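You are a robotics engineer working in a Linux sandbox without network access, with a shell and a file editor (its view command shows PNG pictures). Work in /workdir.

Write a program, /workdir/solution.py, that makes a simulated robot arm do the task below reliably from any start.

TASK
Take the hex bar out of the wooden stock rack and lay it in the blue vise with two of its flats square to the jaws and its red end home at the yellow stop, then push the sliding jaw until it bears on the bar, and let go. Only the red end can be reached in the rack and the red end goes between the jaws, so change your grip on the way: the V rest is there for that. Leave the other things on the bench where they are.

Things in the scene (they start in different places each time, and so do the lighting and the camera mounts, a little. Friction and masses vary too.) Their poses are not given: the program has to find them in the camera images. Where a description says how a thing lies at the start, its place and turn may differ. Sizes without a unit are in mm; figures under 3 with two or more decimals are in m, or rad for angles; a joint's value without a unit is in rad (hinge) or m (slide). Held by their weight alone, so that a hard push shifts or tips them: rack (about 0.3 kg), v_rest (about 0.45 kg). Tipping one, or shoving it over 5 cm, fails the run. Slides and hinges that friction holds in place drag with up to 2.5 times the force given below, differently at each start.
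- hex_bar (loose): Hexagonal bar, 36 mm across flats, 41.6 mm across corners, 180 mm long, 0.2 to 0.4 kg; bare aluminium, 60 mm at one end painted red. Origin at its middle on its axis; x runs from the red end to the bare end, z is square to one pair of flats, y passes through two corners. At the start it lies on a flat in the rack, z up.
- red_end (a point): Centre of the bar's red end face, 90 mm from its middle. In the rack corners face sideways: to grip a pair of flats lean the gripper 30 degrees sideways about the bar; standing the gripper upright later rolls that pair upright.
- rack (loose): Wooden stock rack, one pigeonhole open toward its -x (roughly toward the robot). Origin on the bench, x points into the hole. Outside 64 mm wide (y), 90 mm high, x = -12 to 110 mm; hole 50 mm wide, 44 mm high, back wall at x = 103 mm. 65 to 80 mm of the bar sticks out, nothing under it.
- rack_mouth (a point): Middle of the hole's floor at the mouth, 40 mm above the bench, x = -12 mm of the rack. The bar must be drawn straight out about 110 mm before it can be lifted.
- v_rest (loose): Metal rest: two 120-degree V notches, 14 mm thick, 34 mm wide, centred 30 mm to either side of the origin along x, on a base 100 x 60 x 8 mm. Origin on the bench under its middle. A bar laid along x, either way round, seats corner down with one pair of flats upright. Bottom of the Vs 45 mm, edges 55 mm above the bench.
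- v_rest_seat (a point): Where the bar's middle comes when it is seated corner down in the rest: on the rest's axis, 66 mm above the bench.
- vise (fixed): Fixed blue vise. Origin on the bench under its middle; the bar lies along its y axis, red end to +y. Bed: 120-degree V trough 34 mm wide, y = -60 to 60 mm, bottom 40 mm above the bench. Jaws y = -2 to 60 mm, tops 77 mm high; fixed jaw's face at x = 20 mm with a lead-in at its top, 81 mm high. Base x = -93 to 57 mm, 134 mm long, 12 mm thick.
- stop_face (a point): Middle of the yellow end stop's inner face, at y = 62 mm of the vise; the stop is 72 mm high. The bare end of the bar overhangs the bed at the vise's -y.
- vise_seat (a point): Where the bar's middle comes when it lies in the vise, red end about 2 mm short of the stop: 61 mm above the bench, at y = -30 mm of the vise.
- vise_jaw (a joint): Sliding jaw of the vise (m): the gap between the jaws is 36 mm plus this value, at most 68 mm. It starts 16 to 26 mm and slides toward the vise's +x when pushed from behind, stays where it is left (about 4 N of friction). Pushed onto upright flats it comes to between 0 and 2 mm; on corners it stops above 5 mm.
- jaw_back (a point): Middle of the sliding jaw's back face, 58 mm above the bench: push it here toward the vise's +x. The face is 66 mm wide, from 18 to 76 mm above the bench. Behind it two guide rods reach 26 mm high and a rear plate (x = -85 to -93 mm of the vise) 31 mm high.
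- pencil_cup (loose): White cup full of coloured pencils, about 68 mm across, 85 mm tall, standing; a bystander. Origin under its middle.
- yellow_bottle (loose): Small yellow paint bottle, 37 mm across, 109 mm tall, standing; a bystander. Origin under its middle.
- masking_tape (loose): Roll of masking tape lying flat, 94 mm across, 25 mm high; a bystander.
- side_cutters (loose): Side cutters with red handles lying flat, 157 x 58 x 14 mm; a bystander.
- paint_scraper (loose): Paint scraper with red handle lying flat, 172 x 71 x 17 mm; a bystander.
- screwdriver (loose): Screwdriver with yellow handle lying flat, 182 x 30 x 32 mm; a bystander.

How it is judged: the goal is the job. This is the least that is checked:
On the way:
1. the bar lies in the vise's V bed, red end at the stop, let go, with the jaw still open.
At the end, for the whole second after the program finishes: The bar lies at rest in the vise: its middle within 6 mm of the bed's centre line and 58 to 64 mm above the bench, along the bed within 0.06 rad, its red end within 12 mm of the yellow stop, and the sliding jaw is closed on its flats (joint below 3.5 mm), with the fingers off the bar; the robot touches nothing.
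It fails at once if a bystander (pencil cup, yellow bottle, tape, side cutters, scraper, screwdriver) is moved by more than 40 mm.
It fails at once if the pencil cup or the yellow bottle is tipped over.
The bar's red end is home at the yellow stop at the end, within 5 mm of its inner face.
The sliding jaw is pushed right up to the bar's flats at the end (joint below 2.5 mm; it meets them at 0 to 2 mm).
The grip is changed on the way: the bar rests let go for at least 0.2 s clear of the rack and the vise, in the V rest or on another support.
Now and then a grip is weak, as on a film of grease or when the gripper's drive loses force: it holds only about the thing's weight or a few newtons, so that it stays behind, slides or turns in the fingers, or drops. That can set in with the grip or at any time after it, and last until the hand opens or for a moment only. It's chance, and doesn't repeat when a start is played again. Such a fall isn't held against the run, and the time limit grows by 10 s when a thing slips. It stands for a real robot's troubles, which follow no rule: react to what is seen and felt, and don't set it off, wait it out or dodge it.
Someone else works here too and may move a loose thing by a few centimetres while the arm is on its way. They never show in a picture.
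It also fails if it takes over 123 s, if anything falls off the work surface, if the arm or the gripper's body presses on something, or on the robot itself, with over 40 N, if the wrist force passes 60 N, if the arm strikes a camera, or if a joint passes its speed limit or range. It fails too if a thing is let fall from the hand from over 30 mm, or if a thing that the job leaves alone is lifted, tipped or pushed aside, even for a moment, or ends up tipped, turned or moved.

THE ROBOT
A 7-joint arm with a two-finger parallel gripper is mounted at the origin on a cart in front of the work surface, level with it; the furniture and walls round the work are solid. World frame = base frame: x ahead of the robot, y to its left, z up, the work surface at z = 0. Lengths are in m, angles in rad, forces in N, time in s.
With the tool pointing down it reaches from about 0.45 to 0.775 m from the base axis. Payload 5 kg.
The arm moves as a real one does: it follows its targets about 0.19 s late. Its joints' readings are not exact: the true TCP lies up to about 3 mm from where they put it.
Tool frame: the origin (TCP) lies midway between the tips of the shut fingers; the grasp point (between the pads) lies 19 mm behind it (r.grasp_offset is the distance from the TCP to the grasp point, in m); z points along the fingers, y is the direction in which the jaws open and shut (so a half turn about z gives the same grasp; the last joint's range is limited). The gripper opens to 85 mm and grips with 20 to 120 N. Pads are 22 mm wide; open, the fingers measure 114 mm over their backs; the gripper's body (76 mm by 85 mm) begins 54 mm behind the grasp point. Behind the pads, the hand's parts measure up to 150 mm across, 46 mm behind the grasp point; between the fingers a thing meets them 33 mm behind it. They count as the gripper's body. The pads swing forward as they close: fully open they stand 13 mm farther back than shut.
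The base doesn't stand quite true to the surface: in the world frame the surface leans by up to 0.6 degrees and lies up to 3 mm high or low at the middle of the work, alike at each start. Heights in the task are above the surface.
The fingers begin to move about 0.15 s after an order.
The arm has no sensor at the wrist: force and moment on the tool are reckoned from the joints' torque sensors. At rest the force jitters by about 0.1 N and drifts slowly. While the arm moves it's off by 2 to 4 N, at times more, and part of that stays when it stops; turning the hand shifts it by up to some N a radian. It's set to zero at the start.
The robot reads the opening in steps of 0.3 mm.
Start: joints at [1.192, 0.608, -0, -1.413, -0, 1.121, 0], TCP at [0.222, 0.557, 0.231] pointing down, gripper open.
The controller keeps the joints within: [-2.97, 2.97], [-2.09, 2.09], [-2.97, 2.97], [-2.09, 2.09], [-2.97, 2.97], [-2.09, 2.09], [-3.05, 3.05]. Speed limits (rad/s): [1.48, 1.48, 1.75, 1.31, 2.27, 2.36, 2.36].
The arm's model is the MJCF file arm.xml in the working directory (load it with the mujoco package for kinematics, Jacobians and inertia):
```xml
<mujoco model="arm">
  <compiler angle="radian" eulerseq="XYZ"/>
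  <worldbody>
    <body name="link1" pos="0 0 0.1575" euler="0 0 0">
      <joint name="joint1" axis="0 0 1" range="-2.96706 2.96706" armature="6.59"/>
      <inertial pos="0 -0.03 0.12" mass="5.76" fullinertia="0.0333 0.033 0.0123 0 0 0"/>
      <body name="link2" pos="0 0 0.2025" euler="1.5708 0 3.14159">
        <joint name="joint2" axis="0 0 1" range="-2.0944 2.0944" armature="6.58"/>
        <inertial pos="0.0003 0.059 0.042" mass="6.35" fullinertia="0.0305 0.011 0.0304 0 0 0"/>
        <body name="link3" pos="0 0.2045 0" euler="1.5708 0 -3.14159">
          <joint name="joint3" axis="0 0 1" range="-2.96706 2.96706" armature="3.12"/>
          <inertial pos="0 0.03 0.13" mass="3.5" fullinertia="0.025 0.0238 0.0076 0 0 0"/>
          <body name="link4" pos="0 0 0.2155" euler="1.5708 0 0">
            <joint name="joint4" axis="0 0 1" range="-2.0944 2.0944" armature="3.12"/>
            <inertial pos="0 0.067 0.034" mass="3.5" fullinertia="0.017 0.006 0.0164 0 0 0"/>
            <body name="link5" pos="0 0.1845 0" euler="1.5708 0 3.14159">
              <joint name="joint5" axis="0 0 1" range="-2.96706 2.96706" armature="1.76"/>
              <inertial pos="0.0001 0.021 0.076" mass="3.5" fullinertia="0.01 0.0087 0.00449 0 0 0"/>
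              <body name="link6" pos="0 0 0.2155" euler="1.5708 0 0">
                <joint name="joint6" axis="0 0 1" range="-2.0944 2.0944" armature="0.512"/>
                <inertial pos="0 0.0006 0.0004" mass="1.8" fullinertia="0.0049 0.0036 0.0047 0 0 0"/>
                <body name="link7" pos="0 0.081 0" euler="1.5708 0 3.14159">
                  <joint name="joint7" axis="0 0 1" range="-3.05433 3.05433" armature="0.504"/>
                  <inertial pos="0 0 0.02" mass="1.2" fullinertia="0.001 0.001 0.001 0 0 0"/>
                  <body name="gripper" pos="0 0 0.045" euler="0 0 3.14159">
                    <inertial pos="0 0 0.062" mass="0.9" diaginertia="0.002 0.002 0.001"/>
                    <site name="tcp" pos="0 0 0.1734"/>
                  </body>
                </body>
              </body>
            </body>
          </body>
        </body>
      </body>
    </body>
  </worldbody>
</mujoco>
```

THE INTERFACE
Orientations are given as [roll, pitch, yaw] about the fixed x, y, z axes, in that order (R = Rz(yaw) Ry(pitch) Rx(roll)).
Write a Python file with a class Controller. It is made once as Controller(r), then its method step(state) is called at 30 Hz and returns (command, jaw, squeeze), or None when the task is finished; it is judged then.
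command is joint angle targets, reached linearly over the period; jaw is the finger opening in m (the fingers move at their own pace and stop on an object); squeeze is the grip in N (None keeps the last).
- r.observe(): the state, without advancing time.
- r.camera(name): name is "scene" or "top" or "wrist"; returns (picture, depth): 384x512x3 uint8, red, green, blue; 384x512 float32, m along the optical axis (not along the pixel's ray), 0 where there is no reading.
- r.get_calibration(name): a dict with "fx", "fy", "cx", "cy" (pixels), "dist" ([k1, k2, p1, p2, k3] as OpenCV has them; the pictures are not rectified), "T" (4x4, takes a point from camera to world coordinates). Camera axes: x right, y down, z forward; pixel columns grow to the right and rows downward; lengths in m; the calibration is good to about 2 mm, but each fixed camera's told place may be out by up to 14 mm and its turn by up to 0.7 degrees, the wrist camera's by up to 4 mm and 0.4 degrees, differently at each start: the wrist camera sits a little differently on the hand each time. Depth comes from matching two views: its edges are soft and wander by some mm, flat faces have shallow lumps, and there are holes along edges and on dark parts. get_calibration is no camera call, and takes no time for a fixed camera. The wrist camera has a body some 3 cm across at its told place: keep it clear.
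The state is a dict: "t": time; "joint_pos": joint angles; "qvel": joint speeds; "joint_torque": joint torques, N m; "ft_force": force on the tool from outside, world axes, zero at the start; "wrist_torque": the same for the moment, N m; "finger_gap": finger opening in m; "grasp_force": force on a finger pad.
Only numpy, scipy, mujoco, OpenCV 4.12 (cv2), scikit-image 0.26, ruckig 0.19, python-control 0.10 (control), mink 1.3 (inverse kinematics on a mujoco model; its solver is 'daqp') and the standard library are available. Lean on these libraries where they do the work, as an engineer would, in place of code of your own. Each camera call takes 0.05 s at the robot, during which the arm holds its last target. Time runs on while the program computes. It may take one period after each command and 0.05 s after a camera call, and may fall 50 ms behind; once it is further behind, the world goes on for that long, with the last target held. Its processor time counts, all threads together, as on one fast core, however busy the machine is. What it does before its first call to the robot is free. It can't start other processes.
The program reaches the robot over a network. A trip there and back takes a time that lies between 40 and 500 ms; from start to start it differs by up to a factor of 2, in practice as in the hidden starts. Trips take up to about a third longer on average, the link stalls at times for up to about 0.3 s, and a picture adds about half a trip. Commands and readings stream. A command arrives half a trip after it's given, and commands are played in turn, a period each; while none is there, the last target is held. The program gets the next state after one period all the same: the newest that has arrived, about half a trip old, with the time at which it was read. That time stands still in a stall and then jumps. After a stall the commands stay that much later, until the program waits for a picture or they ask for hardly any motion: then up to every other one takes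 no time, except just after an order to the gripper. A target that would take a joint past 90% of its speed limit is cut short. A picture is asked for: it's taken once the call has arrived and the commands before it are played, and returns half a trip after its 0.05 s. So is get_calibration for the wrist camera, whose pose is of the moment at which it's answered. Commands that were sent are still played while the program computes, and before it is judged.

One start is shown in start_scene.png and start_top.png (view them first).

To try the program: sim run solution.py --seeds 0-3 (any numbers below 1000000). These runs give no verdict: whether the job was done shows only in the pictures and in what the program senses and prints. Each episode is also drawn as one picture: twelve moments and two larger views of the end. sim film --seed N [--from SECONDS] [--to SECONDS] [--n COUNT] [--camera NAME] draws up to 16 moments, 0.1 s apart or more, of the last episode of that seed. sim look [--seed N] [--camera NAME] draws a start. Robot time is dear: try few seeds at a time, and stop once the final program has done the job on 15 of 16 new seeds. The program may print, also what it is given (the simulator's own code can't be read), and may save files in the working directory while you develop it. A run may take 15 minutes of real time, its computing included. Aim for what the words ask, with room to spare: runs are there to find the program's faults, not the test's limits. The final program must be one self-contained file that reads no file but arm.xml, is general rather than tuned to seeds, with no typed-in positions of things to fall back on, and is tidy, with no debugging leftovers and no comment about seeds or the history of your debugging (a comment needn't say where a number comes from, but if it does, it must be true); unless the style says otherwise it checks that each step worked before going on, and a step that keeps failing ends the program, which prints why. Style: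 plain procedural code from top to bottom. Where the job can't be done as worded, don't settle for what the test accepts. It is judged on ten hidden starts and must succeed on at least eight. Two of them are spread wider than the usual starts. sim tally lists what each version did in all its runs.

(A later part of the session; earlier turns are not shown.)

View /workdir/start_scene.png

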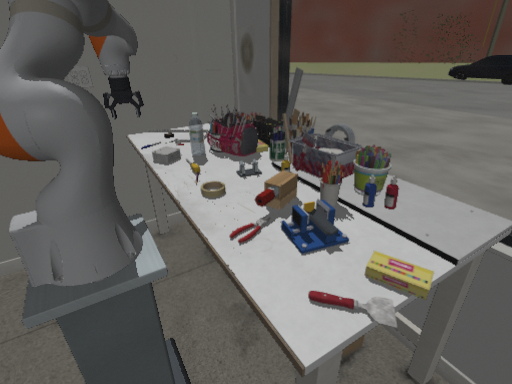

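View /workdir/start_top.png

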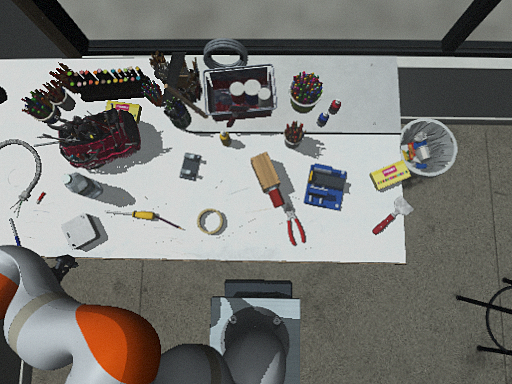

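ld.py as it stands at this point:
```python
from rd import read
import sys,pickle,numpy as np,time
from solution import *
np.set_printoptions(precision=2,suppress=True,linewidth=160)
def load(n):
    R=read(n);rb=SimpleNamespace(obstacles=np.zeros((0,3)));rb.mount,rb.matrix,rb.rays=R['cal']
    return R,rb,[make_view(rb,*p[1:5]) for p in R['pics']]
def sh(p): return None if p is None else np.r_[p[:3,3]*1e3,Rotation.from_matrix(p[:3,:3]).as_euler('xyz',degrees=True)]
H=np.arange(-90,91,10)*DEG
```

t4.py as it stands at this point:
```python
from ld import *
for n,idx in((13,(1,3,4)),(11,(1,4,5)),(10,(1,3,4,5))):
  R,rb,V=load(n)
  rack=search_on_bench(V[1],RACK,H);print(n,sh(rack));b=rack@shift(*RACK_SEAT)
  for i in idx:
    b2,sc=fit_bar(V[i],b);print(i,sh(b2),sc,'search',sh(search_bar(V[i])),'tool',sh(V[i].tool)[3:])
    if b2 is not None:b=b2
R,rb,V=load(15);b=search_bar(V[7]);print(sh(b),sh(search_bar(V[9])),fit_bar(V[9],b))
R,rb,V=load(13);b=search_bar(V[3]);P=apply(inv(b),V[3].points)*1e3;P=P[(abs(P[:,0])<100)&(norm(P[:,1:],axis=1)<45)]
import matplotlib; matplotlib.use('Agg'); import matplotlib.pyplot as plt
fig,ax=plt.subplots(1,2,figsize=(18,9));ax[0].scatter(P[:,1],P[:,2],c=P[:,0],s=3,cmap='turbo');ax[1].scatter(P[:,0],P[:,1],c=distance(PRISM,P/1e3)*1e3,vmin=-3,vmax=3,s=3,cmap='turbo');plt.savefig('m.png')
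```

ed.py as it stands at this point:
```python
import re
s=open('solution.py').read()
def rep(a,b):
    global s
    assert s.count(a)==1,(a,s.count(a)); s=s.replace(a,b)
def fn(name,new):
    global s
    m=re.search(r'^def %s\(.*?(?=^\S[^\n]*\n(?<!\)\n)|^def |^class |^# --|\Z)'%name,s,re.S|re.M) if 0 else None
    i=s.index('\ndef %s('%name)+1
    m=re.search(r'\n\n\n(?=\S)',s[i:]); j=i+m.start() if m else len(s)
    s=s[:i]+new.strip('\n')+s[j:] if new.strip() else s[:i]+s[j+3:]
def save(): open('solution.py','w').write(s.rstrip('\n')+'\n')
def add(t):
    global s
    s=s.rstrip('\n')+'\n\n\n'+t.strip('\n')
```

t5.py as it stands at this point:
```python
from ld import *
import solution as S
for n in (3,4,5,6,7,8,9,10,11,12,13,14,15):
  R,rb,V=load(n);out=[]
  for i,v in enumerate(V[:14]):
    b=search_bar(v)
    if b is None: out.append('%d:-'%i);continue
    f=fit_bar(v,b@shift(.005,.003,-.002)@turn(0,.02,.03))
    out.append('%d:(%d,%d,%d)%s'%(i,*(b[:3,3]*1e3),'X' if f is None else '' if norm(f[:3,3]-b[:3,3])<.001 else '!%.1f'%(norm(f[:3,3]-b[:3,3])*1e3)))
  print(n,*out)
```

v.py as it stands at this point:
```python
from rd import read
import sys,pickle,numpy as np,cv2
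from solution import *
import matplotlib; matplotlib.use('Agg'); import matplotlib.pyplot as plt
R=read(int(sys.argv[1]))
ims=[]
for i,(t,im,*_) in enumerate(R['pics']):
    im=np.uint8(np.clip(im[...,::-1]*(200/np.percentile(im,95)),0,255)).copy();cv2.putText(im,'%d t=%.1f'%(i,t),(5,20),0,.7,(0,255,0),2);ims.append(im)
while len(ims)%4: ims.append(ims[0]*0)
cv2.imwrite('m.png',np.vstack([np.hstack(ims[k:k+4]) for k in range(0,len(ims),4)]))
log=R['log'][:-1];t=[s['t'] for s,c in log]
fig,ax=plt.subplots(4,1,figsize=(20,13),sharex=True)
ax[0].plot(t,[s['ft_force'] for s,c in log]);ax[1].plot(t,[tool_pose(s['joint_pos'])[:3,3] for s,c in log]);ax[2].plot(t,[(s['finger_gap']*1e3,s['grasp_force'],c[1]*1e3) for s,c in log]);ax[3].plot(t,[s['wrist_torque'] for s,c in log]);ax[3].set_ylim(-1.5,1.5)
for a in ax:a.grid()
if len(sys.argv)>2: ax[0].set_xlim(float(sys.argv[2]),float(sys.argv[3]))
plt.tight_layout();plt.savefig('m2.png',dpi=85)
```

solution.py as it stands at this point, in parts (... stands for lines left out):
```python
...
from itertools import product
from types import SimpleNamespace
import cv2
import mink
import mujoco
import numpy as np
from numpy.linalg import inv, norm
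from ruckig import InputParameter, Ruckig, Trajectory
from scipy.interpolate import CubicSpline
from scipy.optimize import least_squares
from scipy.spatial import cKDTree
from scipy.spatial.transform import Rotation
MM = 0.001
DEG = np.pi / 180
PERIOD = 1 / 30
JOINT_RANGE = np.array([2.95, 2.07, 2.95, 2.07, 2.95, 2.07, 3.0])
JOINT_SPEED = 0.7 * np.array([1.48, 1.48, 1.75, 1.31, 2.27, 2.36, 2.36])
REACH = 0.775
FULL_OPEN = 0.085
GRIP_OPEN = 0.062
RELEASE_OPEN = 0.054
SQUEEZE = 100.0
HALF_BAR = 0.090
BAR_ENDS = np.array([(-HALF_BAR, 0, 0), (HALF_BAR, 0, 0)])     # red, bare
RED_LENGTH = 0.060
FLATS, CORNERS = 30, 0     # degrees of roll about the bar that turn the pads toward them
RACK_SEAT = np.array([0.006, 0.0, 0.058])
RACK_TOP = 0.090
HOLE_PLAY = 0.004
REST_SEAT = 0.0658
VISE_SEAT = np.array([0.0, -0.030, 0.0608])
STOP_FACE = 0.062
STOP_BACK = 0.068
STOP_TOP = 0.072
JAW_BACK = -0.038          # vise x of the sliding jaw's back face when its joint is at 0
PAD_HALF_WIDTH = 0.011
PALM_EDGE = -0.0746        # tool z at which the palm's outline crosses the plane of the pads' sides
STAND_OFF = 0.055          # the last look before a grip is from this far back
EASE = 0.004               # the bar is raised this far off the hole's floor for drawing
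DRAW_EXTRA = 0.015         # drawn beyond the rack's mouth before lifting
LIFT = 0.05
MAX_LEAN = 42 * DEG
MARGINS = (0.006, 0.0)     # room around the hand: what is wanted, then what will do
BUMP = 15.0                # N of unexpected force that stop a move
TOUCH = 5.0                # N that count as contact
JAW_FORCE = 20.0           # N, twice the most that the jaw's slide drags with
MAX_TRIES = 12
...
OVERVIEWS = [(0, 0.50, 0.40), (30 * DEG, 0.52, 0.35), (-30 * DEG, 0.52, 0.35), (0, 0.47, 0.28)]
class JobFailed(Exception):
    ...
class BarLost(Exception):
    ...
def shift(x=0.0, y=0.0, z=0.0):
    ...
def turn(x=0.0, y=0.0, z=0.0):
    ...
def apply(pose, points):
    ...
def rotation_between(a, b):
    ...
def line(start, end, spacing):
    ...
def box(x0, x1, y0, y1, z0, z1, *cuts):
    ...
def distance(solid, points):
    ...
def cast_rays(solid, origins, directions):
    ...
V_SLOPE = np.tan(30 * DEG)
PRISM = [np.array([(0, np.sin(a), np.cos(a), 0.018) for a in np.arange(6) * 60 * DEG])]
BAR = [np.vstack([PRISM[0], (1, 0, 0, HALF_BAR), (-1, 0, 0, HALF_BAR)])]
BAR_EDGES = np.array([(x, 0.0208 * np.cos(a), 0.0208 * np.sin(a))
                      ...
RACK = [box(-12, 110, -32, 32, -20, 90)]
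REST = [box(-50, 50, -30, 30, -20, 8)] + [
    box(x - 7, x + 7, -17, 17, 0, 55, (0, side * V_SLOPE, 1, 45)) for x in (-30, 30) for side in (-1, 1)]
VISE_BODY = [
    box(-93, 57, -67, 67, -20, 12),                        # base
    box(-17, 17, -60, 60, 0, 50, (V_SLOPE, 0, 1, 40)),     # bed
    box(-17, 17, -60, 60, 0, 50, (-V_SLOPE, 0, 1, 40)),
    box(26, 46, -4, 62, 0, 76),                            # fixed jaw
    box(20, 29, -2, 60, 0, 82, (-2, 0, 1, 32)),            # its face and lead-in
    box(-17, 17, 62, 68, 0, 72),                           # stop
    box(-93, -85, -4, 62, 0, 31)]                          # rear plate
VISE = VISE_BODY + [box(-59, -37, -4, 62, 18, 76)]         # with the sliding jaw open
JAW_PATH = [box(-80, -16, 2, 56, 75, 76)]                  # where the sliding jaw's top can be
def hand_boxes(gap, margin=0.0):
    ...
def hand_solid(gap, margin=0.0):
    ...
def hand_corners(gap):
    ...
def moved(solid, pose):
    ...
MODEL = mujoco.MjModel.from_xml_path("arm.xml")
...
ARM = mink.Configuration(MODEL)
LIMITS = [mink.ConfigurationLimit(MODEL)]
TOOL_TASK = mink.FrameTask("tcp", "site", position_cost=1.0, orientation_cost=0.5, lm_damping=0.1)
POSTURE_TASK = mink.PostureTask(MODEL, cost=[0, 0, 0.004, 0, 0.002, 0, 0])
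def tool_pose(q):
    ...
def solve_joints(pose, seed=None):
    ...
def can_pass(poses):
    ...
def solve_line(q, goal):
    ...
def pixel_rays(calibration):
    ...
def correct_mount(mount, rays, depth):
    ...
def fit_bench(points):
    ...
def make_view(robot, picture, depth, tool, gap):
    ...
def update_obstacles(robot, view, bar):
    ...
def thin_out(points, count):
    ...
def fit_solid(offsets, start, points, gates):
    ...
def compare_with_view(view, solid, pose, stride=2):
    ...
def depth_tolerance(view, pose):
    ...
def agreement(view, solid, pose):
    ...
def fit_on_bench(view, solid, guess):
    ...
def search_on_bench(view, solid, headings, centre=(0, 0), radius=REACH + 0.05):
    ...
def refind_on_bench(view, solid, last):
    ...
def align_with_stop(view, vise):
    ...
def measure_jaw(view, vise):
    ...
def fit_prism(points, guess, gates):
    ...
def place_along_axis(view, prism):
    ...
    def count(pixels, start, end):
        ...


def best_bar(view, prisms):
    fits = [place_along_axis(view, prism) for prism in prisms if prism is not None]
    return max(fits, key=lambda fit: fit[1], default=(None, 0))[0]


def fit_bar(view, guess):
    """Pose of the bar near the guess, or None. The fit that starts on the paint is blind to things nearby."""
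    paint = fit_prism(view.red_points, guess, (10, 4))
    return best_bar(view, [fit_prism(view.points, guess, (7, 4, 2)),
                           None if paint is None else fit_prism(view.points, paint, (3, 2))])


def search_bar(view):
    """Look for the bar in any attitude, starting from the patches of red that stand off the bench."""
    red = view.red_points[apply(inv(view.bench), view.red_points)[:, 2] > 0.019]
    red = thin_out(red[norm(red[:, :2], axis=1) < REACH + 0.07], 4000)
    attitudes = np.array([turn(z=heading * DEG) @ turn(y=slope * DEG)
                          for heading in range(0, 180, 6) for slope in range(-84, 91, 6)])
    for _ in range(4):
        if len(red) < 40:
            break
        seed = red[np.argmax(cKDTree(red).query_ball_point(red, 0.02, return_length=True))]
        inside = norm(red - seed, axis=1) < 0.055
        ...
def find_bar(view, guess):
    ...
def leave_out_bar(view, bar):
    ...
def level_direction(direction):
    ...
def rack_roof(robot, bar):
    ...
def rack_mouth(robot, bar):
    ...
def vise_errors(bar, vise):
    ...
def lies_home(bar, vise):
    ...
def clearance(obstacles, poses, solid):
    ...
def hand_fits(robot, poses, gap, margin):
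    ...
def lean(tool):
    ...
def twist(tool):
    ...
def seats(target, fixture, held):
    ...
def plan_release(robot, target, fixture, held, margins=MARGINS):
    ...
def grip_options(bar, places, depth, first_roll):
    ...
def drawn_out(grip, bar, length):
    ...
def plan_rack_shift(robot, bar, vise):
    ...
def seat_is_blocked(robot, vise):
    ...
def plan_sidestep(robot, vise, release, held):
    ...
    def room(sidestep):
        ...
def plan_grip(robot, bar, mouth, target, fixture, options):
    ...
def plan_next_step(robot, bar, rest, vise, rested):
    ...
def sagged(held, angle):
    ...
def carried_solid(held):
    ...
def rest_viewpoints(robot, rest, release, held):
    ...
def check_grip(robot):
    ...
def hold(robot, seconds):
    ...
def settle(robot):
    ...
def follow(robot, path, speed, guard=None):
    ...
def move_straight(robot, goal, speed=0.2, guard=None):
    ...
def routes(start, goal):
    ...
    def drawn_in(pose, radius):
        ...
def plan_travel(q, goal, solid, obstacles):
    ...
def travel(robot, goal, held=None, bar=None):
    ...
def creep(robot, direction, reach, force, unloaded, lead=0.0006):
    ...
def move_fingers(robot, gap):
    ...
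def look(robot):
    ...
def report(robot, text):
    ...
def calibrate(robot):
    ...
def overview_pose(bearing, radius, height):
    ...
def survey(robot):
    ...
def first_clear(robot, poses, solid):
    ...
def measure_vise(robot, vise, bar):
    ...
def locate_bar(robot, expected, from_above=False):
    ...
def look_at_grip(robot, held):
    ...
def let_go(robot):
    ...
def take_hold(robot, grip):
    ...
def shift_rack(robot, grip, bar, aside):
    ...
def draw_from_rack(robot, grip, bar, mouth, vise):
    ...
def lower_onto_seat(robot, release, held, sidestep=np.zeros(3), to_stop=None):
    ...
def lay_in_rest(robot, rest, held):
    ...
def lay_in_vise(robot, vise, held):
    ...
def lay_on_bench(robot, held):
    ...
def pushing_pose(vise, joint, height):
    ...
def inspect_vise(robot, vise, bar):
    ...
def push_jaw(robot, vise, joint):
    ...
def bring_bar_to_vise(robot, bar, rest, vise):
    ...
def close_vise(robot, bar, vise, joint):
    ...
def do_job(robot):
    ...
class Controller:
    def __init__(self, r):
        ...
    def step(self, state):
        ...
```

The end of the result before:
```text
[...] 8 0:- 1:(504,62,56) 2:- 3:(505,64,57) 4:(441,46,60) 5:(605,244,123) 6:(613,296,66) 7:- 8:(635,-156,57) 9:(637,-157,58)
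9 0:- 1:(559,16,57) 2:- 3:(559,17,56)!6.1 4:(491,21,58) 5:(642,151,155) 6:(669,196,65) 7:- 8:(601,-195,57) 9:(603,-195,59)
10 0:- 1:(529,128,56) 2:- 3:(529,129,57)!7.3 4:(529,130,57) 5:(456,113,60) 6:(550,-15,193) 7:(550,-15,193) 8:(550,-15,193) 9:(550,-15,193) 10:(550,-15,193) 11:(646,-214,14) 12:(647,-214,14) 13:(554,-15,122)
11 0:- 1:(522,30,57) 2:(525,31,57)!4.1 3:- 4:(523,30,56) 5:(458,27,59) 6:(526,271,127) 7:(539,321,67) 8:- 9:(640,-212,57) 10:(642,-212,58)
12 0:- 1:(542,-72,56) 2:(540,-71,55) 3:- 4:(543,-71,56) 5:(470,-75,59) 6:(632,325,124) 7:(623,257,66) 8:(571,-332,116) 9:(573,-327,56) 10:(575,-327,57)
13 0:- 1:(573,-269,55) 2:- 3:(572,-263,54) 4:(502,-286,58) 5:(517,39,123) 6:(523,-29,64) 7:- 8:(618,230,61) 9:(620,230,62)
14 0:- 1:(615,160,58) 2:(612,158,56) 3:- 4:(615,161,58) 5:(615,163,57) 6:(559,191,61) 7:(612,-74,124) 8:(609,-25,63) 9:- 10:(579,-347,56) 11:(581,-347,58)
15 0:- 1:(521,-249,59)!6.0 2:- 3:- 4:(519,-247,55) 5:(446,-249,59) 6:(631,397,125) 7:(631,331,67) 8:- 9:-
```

```bash
cd /workdir; cat > t4.py <<'E'
from ld import *
for n,i in ((3,2),(9,3),(10,3),(11,2),(15,1)):
  R,rb,V=load(n);v=V[i];b=search_bar(v);g=b@shift(.005,.003,-.002)@turn(0,.02,.03)
  paint=fit_prism(v.red_points,g,(10,4));print(n,place_along_axis(v,b)[1],sh(inv(b)@paint))
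  for p in (fit_prism(v.points,g,(7,4,2)),fit_prism(v.points,paint,(3,2))):
    q,s=place_along_axis(v,p);print('  ',sh(inv(b)@p),s,None if q is None else sh(inv(b)@q)[0])
E
python t4.py
```

```text
3 3639 [ 5.14 -0.21  0.21 -0.17 -0.19 -0.17]
   [ 4.91  6.72 -1.14 -0.45  1.05  6.15] 3849 0.6806952839175651
   [ 5.14 -0.02  0.08 -0.02 -0.1  -0.02] 3630 0.14165017814304903
9 4282 [ 5.13 -0.01 -0.02 -0.21  0.03  0.01]
   [ 4.91  6.54 -1.26 -0.64  1.29  6.15] 4331 0.18697753529339778
   [ 5.13  0.05 -0.04 -0.    0.06  0.07] 4268 0.12994696720469712
10 2091 [ 5.13  0.01  0.04 -0.18 -0.04  0.04]
   [ 4.88  7.33 -1.28 -0.47  1.17  6.42] 2558 1.655504401478991
   [ 5.13  0.24 -0.    0.04  0.    0.25] 2091 0.13035266623495634
11 631 [ 5.16 -0.84  0.3   0.51 -0.34 -1.  ]
   [ 4.98  4.56 -0.86  0.01  1.27  6.54] 744 0.00993477035204915
   [ 5.18 -0.   -0.   -0.    0.    0.  ] 631 -0.3221921868592492
15 709 [ 5.11  0.46 -0.41 -0.77  0.34  0.49]
   [ 4.91  6.31 -1.28 -2.16  1.24  6.28] 791 0.4429873328639644
   [ 5.11  0.33 -0.03 -0.26  0.03  0.37] 703 0.11153605269220712
```

```bash
cd /workdir; cat > e7.py <<'E'
from ed import *
fn('fit_bar','''
def fit_bar(view, guess):
    """Pose of the bar near the guess, or None.

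    If enough paint shows, the fit starts on that alone, so that the rack's walls cannot draw it aside.
    """
    red = apply(inv(guess), view.red_points)
    along = red[(np.abs(red[:, 0]) < HALF_BAR) & (norm(red[:, 1:], axis=1) < 0.03), 0]
    if len(along) > 40 and np.std(along) > 0.008:
        paint = fit_prism(view.red_points, guess, (10, 4))
        return None if paint is None else best_bar(view, [fit_prism(view.points, paint, (4, 3, 2))])
    return best_bar(view, [fit_prism(view.points, guess, (7, 4, 2))])
''')
save()
E
python e7.py; OMP_NUM_THREADS=1 OPENBLAS_NUM_THREADS=1 python t5.py | grep -o '[0-9]*:([^)]*)[X!][0-9.]*'
sed -i 's/_w(.pics.,(robot.state\[.t.\],picture,depth,tool,gap,robot.obstacles))/_w("pics",(robot.state["t"],picture,depth,tool,gap,robot.obstacles.astype("f4")))/; s/^def _w(k,v): .*/def _w(k,v):\n    if _F.tell()<4e7: _p.dump((k,v),_F); _F.flush()/' rec.txt; ls -l d/r_010.pkl; cat solution.py rec.txt > dev.py; sim run dev.py --seeds 42; sim run dev.py --seeds 48-53
```

```text
2:(525,31,57)!4.1
-rw-r--r-- 1 agent agent 67108864 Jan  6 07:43 d/r_010.pkl
seed 42: ran (77.38 s, 9.5 s of it while the program computed)
  peaks (forces smoothed over 0.04 s; joint_speed as a share of its limit): {'wrist_N': 29.52, 'joint_speed': 0.7}
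  printed:
    /workdir/d/r_016.pkl
     11.8 s  the bar is not where it was expected
     17.3 s  the bar is not where it was expected
     23.3 s  taking the bar to the rest
     30.1 s     held [45.7, 0.0, -23.1, -150.0, 10.0, 0.0] -> [44.0, -0.2, -22.5, -149.6, 10.0, 0.2] gap 34.5 F 100
     36.4 s     held [45.7, 0.0, -23.1, -150.0, 10.0, 0.0] -> [44.1, -0.1, -22.5, -150.0, 10.1, 0.2] gap 34.5 F 100
     42.0 s  touched down 0.3 mm
     45.3 s  taking the bar to the vise
     51.9 s     held [-9.0, 0.0, -10.0, -150.0, 0.0, 0.0] -> [-8.0, -0.2, -9.7, -150.0, -0.0, -0.1] gap 34.2 F 100
       stop True 1.9092684800959645
     59.4 s  touched down 0.4 mm
              home [0.3 0.2 0.2 0.4 0.1]
       jaw True 0.6268408085150909
     75.8 s  jaw at -0.4 mm, red end 0.4 mm from the stop
              home [ 2.3  1.4  0.4  0.3 -0.1]
     75.8 s  done
    delay 0.69
seed 42 drawn, picture: /workdir/pics/film_19_42.png
1 run
seed 48: ran (67.55 s, 3.9 s of it while the program computed)
  peaks (forces smoothed over 0.04 s; joint_speed as a share of its limit): {'wrist_N': 32.26, 'joint_speed': 0.7}
  printed:
    /workdir/d/r_018.pkl
     16.8 s  taking the bar to the rest
     21.5 s     held [45.0, -0.0, -15.0, -150.0, 0.0, 0.0] -> [44.8, -0.0, -14.7, -149.9, 0.1, 0.4] gap 34.5 F 100
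     30.0 s     held [45.0, -0.0, -15.0, -150.0, 0.0, 0.0] -> [44.7, 0.0, -14.7, -149.9, 0.1, 0.4] gap 34.5 F 100
     34.7 s  touched down 0.0 mm
     37.5 s  taking the bar to the vise
     44.6 s     held [-9.0, 0.0, -10.0, -150.0, 0.0, 0.0] -> [-8.8, -0.2, -9.5, -150.1, 0.0, -0.1] gap 34.2 F 100
       stop True 2.4739178990805795
     51.9 s  touched down -0.3 mm
              home [0.1 0.1 0.1 0.3 0.3]
       jaw True 1.0070501222308863
     66.0 s  jaw at 0.2 mm, red end 0.4 mm from the stop
              home [2.  1.3 0.4 0.3 0.2]
     66.0 s  done
    delay 0.5
seed 49: ran (26.47 s, 4.34 s of it while the program computed)
  peaks (forces smoothed over 0.04 s; joint_speed as a share of its limit): {'wrist_N': 2.23, 'joint_speed': 0.7}
  printed:
    /workdir/d/r_019.pkl
     14.2 s  the bar is not where it was expected
     24.1 s  stopped: there is no room to grip the bar where it lies
    delay 0.53
seed 50: ran (59.8 s, 3.37 s of it while the program computed)
  peaks (forces smoothed over 0.04 s; joint_speed as a share of its limit): {'wrist_N': 29.54, 'joint_speed': 0.7}
  printed:
    /workdir/d/r_020.pkl
     13.5 s  taking the bar to the rest
     18.2 s     held [45.0, 0.0, -15.0, 150.0, 0.0, -0.0] -> [45.3, 0.1, -14.7, 149.9, 0.0, 0.4] gap 34.5 F 100
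     24.0 s     held [45.0, 0.0, -15.0, 150.0, 0.0, -0.0] -> [45.3, 0.0, -14.7, 149.9, 0.0, 0.4] gap 34.5 F 100
     28.8 s  touched down -0.0 mm
     31.5 s  taking the bar to the vise
     37.9 s     held [-9.0, 0.0, -10.0, 150.0, 0.0, 0.0] -> [-8.3, -0.2, -9.5, 150.0, 0.2, 0.1] gap 34.2 F 84
       stop True 2.088117892602919
     44.0 s  touched down 0.5 mm
              home [-0.7 -0.1  0.9  0.3 -0.5]
       jaw True 1.298655853384112
     58.2 s  jaw at 1.0 mm, red end 1.1 mm from the stop
              home [ 1.2  1.1  1.1  0.3 -0.1]
     58.2 s  done
    delay 0.52
seed 51: ran (56.45 s, 2.97 s of it while the program computed)
  peaks (forces smoothed over 0.04 s; joint_speed as a share of its limit): {'wrist_N': 32.02, 'joint_speed': 0.7}
  printed:
    /workdir/d/r_017.pkl
      9.8 s  taking the bar to the rest
     14.5 s     held [51.0, 0.0, -15.0, -150.0, 0.0, 0.0] -> [51.0, 0.0, -14.8, -149.9, 0.1, 0.4] gap 34.5 F 100
     20.7 s     held [51.0, 0.0, -15.0, -150.0, 0.0, 0.0] -> [51.0, 0.1, -14.9, -149.8, 0.0, 0.5] gap 34.5 F 100
     25.6 s  touched down 0.2 mm
     28.3 s  taking the bar to the vise
     34.4 s     held [-9.0, -0.0, -10.0, -150.0, 0.0, 0.0] -> [-8.8, -0.4, -9.6, -149.5, 0.1, 0.0] gap 34.2 F 100
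       stop True 1.8177883457249846
     40.7 s  touched down 0.6 mm
              home [-0.4  0.   0.7  0.5 -0.4]
       jaw True 1.258697767535942
     54.8 s  jaw at 0.2 mm, red end 0.9 mm from the stop
              home [ 1.4  1.2  0.9  0.6 -0.3]
     54.8 s  done
    delay 0.57
seed 52: ran (59.59 s, 3.04 s of it while the program computed)
  peaks (forces smoothed over 0.04 s; joint_speed as a share of its limit): {'wrist_N': 31.79, 'joint_speed': 0.7}
  printed:
    /workdir/d/r_021.pkl
     10.2 s  taking the bar to the rest
     15.0 s     held [45.0, -0.0, -15.0, -150.0, 0.0, 0.0] -> [45.0, -0.2, -14.5, -149.9, -0.0, 0.3] gap 34.5 F 100
     21.7 s     held [45.0, -0.0, -15.0, -150.0, 0.0, 0.0] -> [45.0, -0.1, -14.4, -149.8, -0.1, 0.3] gap 34.5 F 100
     26.9 s  touched down -0.2 mm
     29.9 s  taking the bar to the vise
     37.1 s     held [-9.0, 0.0, -10.0, -150.0, 0.0, 0.0] -> [-8.0, -0.4, -9.6, -149.7, 0.1, -0.0] gap 34.2 F 100
       stop True 1.7039355497260504
     43.5 s  touched down 0.4 mm
              home [-1.  -0.2  0.4  0.4 -0. ]
       jaw True 1.1757594433540035
     58.0 s  jaw at -0.2 mm, red end 0.7 mm from the stop
              home [ 0.9  1.   0.7  0.3 -0.6]
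     58.0 s  done
    delay 0.57
seed 53: ran (72.83 s, 3.27 s of it while the program computed)
  peaks (forces smoothed over 0.04 s; joint_speed as a share of its limit): {'wrist_N': 31.65, 'joint_speed': 0.7}
  printed:
    /workdir/d/r_022.pkl
     15.9 s  taking the bar to the rest
     21.3 s     held [45.0, -0.0, -15.0, -150.0, 0.0, 0.0] -> [45.0, -0.1, -14.6, -149.8, 0.2, 0.4] gap 34.5 F 100
     29.4 s     held [45.0, -0.0, -15.0, -150.0, 0.0, 0.0] -> [44.8, -0.1, -14.6, -150.1, 0.1, 0.5] gap 34.5 F 100
     35.3 s  touched down -0.3 mm
     38.6 s  taking the bar to the vise
     45.6 s     held [-9.0, 0.0, -10.0, -150.0, 0.0, 0.0] -> [-8.3, -0.4, -9.5, -149.8, 0.1, 0.0] gap 34.2 F 100
       stop True 2.353780360540591
     54.2 s  touched down -0.1 mm
              home [-0.6 -0.2  0.1  0.4 -0. ]
       jaw True 1.2351268827523327
     71.2 s  jaw at 0.0 mm, red end 0.4 mm from the stop
              home [ 1.5  1.   0.4  0.3 -0.2]
     71.2 s  done
    delay 0.73
seed 48 drawn, picture: /workdir/pics/film_25_48.png
seed 49 drawn, picture: /workdir/pics/film_25_49.png
seed 50 drawn, picture: /workdir/pics/film_25_50.png
seed 51 drawn, picture: /workdir/pics/film_25_51.png
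seed 52 drawn, picture: /workdir/pics/film_25_52.png
seed 53 drawn, picture: /workdir/pics/film_25_53.png
6 run
```

```bash
cd /workdir; python v.py 19; cat > t4.py <<'E'
from ld import *
for n,i in ((19,3),(19,4),(16,3),(16,5)):
  R,rb,V=load(n)
  if i>=len(V): continue
  v=V[i];b=search_bar(v);rb.obstacles=R['pics'][i][5].astype(float);update_obstacles(rb,v,b);m=rack_mouth(rb,b);print(n,i,sh(b),m,len(rb.obstacles))
  for roll in (-30,30,0,-60,60):
   for pitch in (0,-10,-15,-20,-30):
    for pl in (min(m-.028,-.045),-.074):
      g=shift(*(pl*b[:3,0]))@b@turn(x=roll*DEG)@turn(x=np.pi)@turn(y=pitch*DEG)@shift(z=.015)
      e=drawn_out(g,b,.09-m+.015);w=[norm(apply(p,np.array([0,0,-.2994]))-[0,0,.36]) for p in (e,shift(z=.05)@e)]
      if min(w)>.405 and n==19 and i==3 or (n==16 and i==3 and min(w)>.405 and abs(roll)==30): print(roll,pitch,round(pl,3),np.round(w,3)*1e3,[round(clearance(rb.obstacles,[g],[p])*1e3) for p in hand_solid(GRIP_OPEN)],round(clearance(rb.obstacles,line(g,e,.02),hand_solid(.04))*1e3),can_pass([g,e,shift(z=.05)@e]))
E
python t4.py
```

View /workdir/m.png

```text
Traceback (most recent call last):
  File "/workdir/t4.py", line 5, in <module>
    v=V[i];b=search_bar(v);rb.obstacles=R['pics'][i][5].astype(float);update_obstacles(rb,v,b);m=rack_mouth(rb,b);print(n,i,sh(b),m,len(rb.obstacles))
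                                                                                                 ~~~~~~~~~~^^^^^^
  File "/workdir/solution.py", line 548, in rack_mouth
    _, along, across = rack_roof(robot, bar)
                       ~~~~~~~~~^^^^^^^^^^^^
  File "/workdir/solution.py", line 539, in rack_roof
    ahead = level_direction(bar[:3, 0])
                            ~~~^^^^^^^
TypeError: 'NoneType' object is not subscriptable
```

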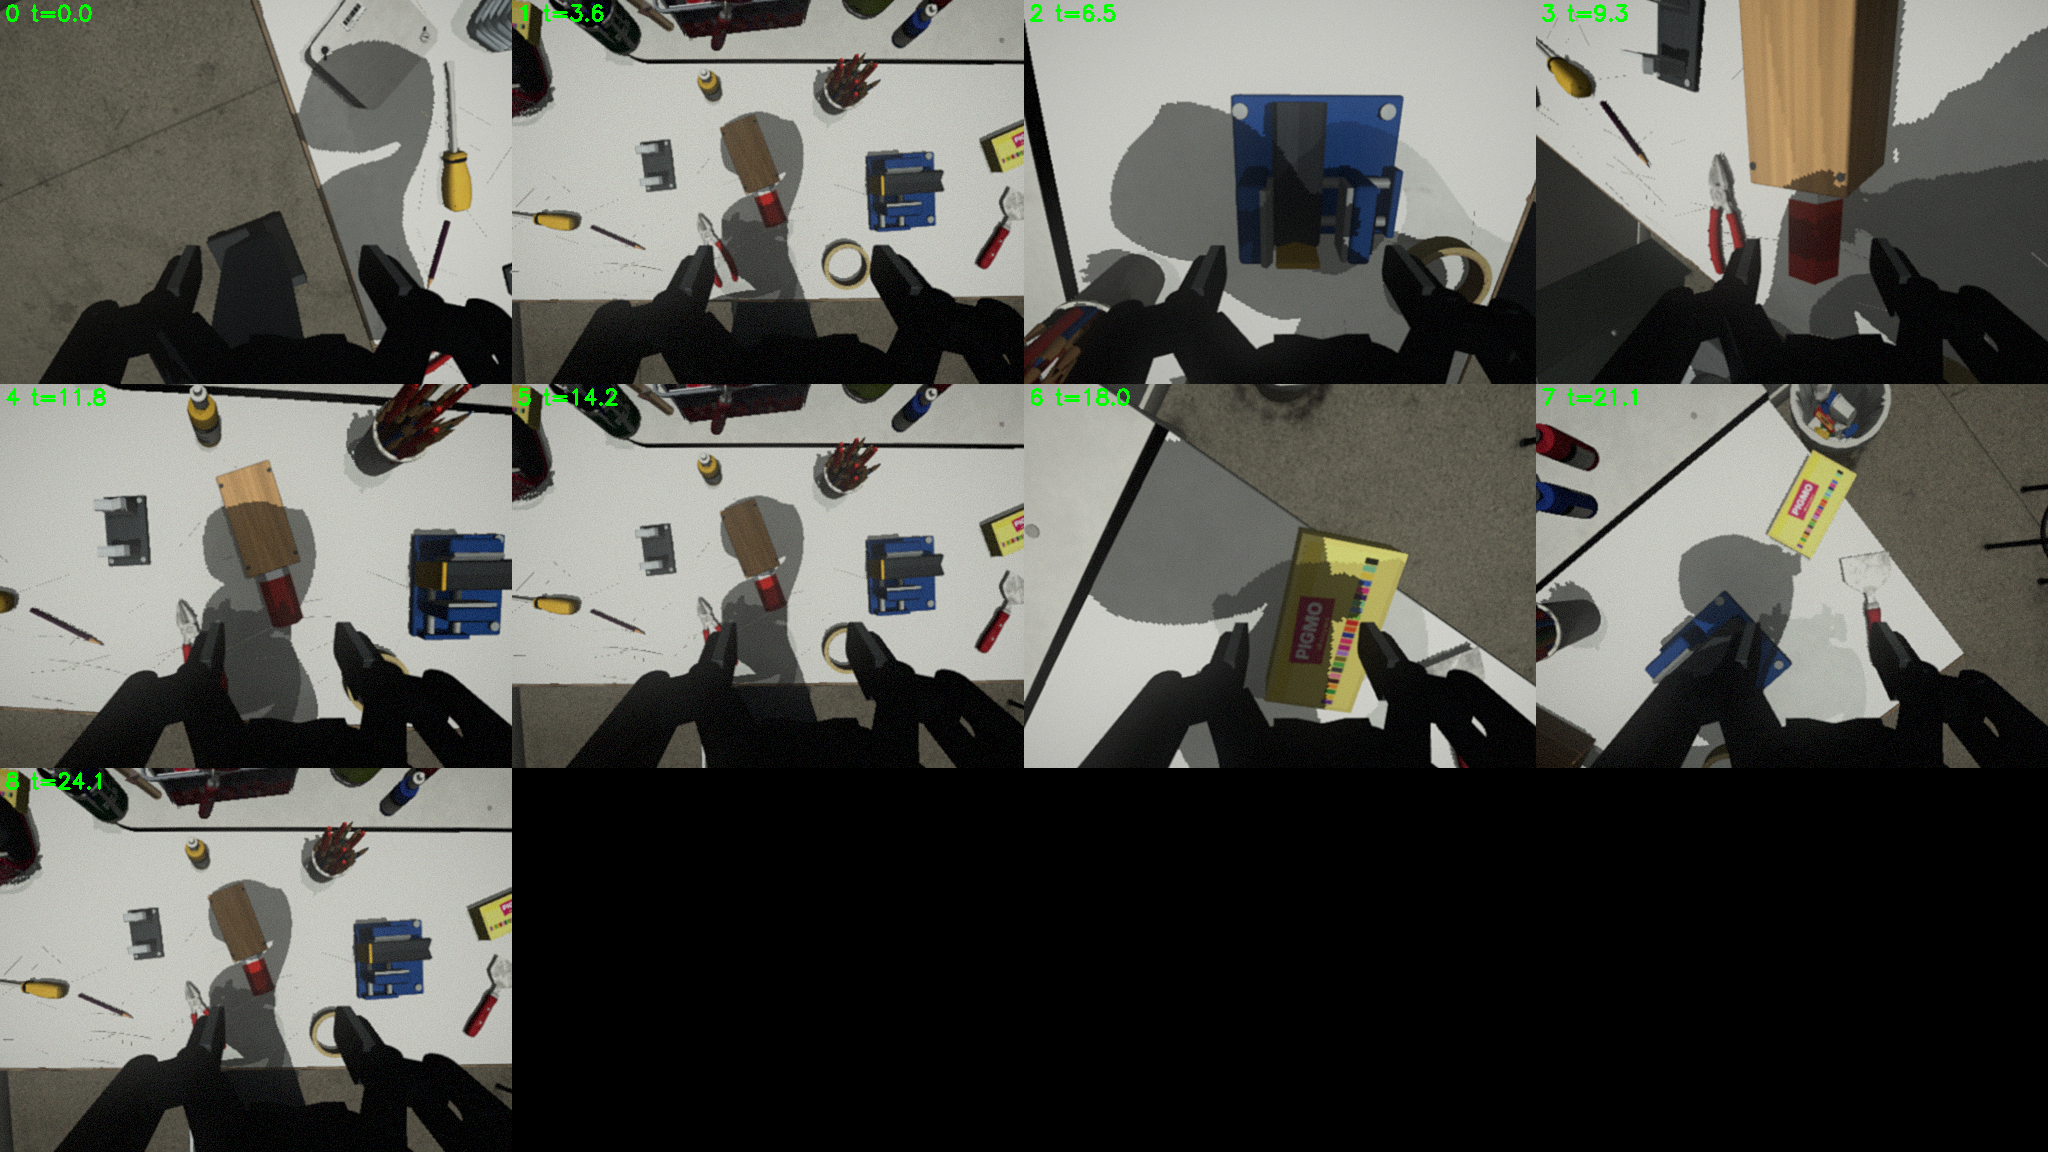

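```bash
cd /workdir; cat > t4.py <<'E'
from ld import *
R,rb,V=load(19)
im=R['pics'][3][1];print(im[230:270:10,255:300:9].reshape(-1,3), im[60,230],im[100,330],im[180,310],im[185,250])
im=R['pics'][4][1];print(im[215,270],im[225,280],im[160,255])
cv2.imwrite('m.png',np.vstack([np.hstack([np.uint8(V[i].red*255) for i in (1,3,4,5)])]))
for i in (1,4,5,8): print(sh(search_bar(V[i])))
# colour ratio of bar paint / wood / bare over all records
import glob
for n in list(range(3,23)):
  R,rb,V=load(n)
  for i in range(2,6):
    b=search_bar(V[i]) if n!=19 else None
    if n==19 and i==3: b=fit_prism(V[3].points,search_on_bench(V[1],RACK,H)@shift(*RACK_SEAT),(5,3,2))
    if b is None or V[i].camera[2,3]>.3: continue
    c=R['pics'][i][1].astype(float);ratio=(c[...,0]-4)/np.maximum(c[...,1:].max(2),1)
    P=apply(inv(b)@V[i].camera,rb.rays*V[i].depth[...,None]);on=(abs(distance(PRISM,P.reshape(-1,3)))<.002).reshape(384,512)
    wood=(P[...,0]>0)&(P[...,0]<.08)&(norm(P[...,1:],axis=2)<.05)&~on&(V[i].depth>0)
    print(n,i,np.percentile(ratio[on&(P[...,0]<-.036)&(P[...,0]>-.085)],[2,10,50]),np.percentile(ratio[wood],[50,90,99]));break
E
python t4.py
```

View /workdir/m.png

```text
[[52 35 34]
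 [41 25 24]
 [45 23 24]
 [45 23 21]
 [35 14  7]
 [42 26 22]
 [43 28 25]
 [37 21 20]
 [43 18 21]
 [41 18 18]
 [43 20 26]
 [41 22 18]
 [37 17 19]
 [38 14 16]
 [37  8 10]
 [62 28 22]
 [58 21 19]
 [55 19 21]
 [38 19 16]
 [44 19 19]] [164 132  86] [47 36 27] [110  86  57] [123  99  66]
[37 17 20] [35 19 22] [65 53 39]
[ 623.9  -495.84    7.32    0.24   -0.27  118.85]
None
[ 627.36 -494.2     7.02    1.38   -0.85  124.46]
[ 625.19 -495.89    7.23    0.26   -0.82  119.25]
3 2 [1.53 2.06 3.1 ] [1.26 1.3  1.34]
4 4 [1.38 3.   5.29] [1.11 1.22 1.29]
5 3 [1.68 3.31 5.19] [1.22 1.26 1.31]
6 5 [1.48 2.94 5.58] [1.26 1.31 1.5 ]
7 3 [1.53 2.05 3.03] [1.26 1.3  1.34]
8 3 [1.74 3.   4.95] [1.23 1.27 1.33]
9 3 [2.09 3.6  5.5 ] [1.21 1.31 1.44]
10 3 [1.31 1.58 2.06] [1.2  1.24 1.29]
11 4 [1.42 2.88 5.  ] [1.21 1.24 1.29]
12 4 [1.85 3.5  5.67] [1.27 1.32 1.39]
13 3 [1.7  3.09 5.14] [1.17 1.21 1.26]
14 4 [1.42 1.78 2.71] [1.14 1.21 1.29]
15 4 [1.72 3.14 5.23] [1.2  1.23 1.29]
16 3 [1.4  1.63 2.07] [1.2  1.24 1.29]
17 3 [1.48 3.19 4.92] [1.2  1.24 1.31]
18 5 [1.91 3.5  5.48] [1.24 1.28 1.41]
19 3 [1.29 1.5  2.  ] [1.21 1.24 1.28]
20 3 [1.8  3.   5.25] [1.19 1.23 1.3 ]
21 2 [1.95 2.94 5.57] [1.18 1.26 1.35]
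Traceback (most recent call last):
  File "/workdir/t4.py", line 18, in <module>
    print(n,i,np.percentile(ratio[on&(P[...,0]<-.036)&(P[...,0]>-.085)],[2,10,50]),np.percentile(ratio[wood],[50,90,99]));break
                                                                                   ~~~~~~~~~~~~~^^^^^^^^^^^^^^^^^^^^^^^^
IndexError: index -1 is out of bounds for axis 0 with size 0
```

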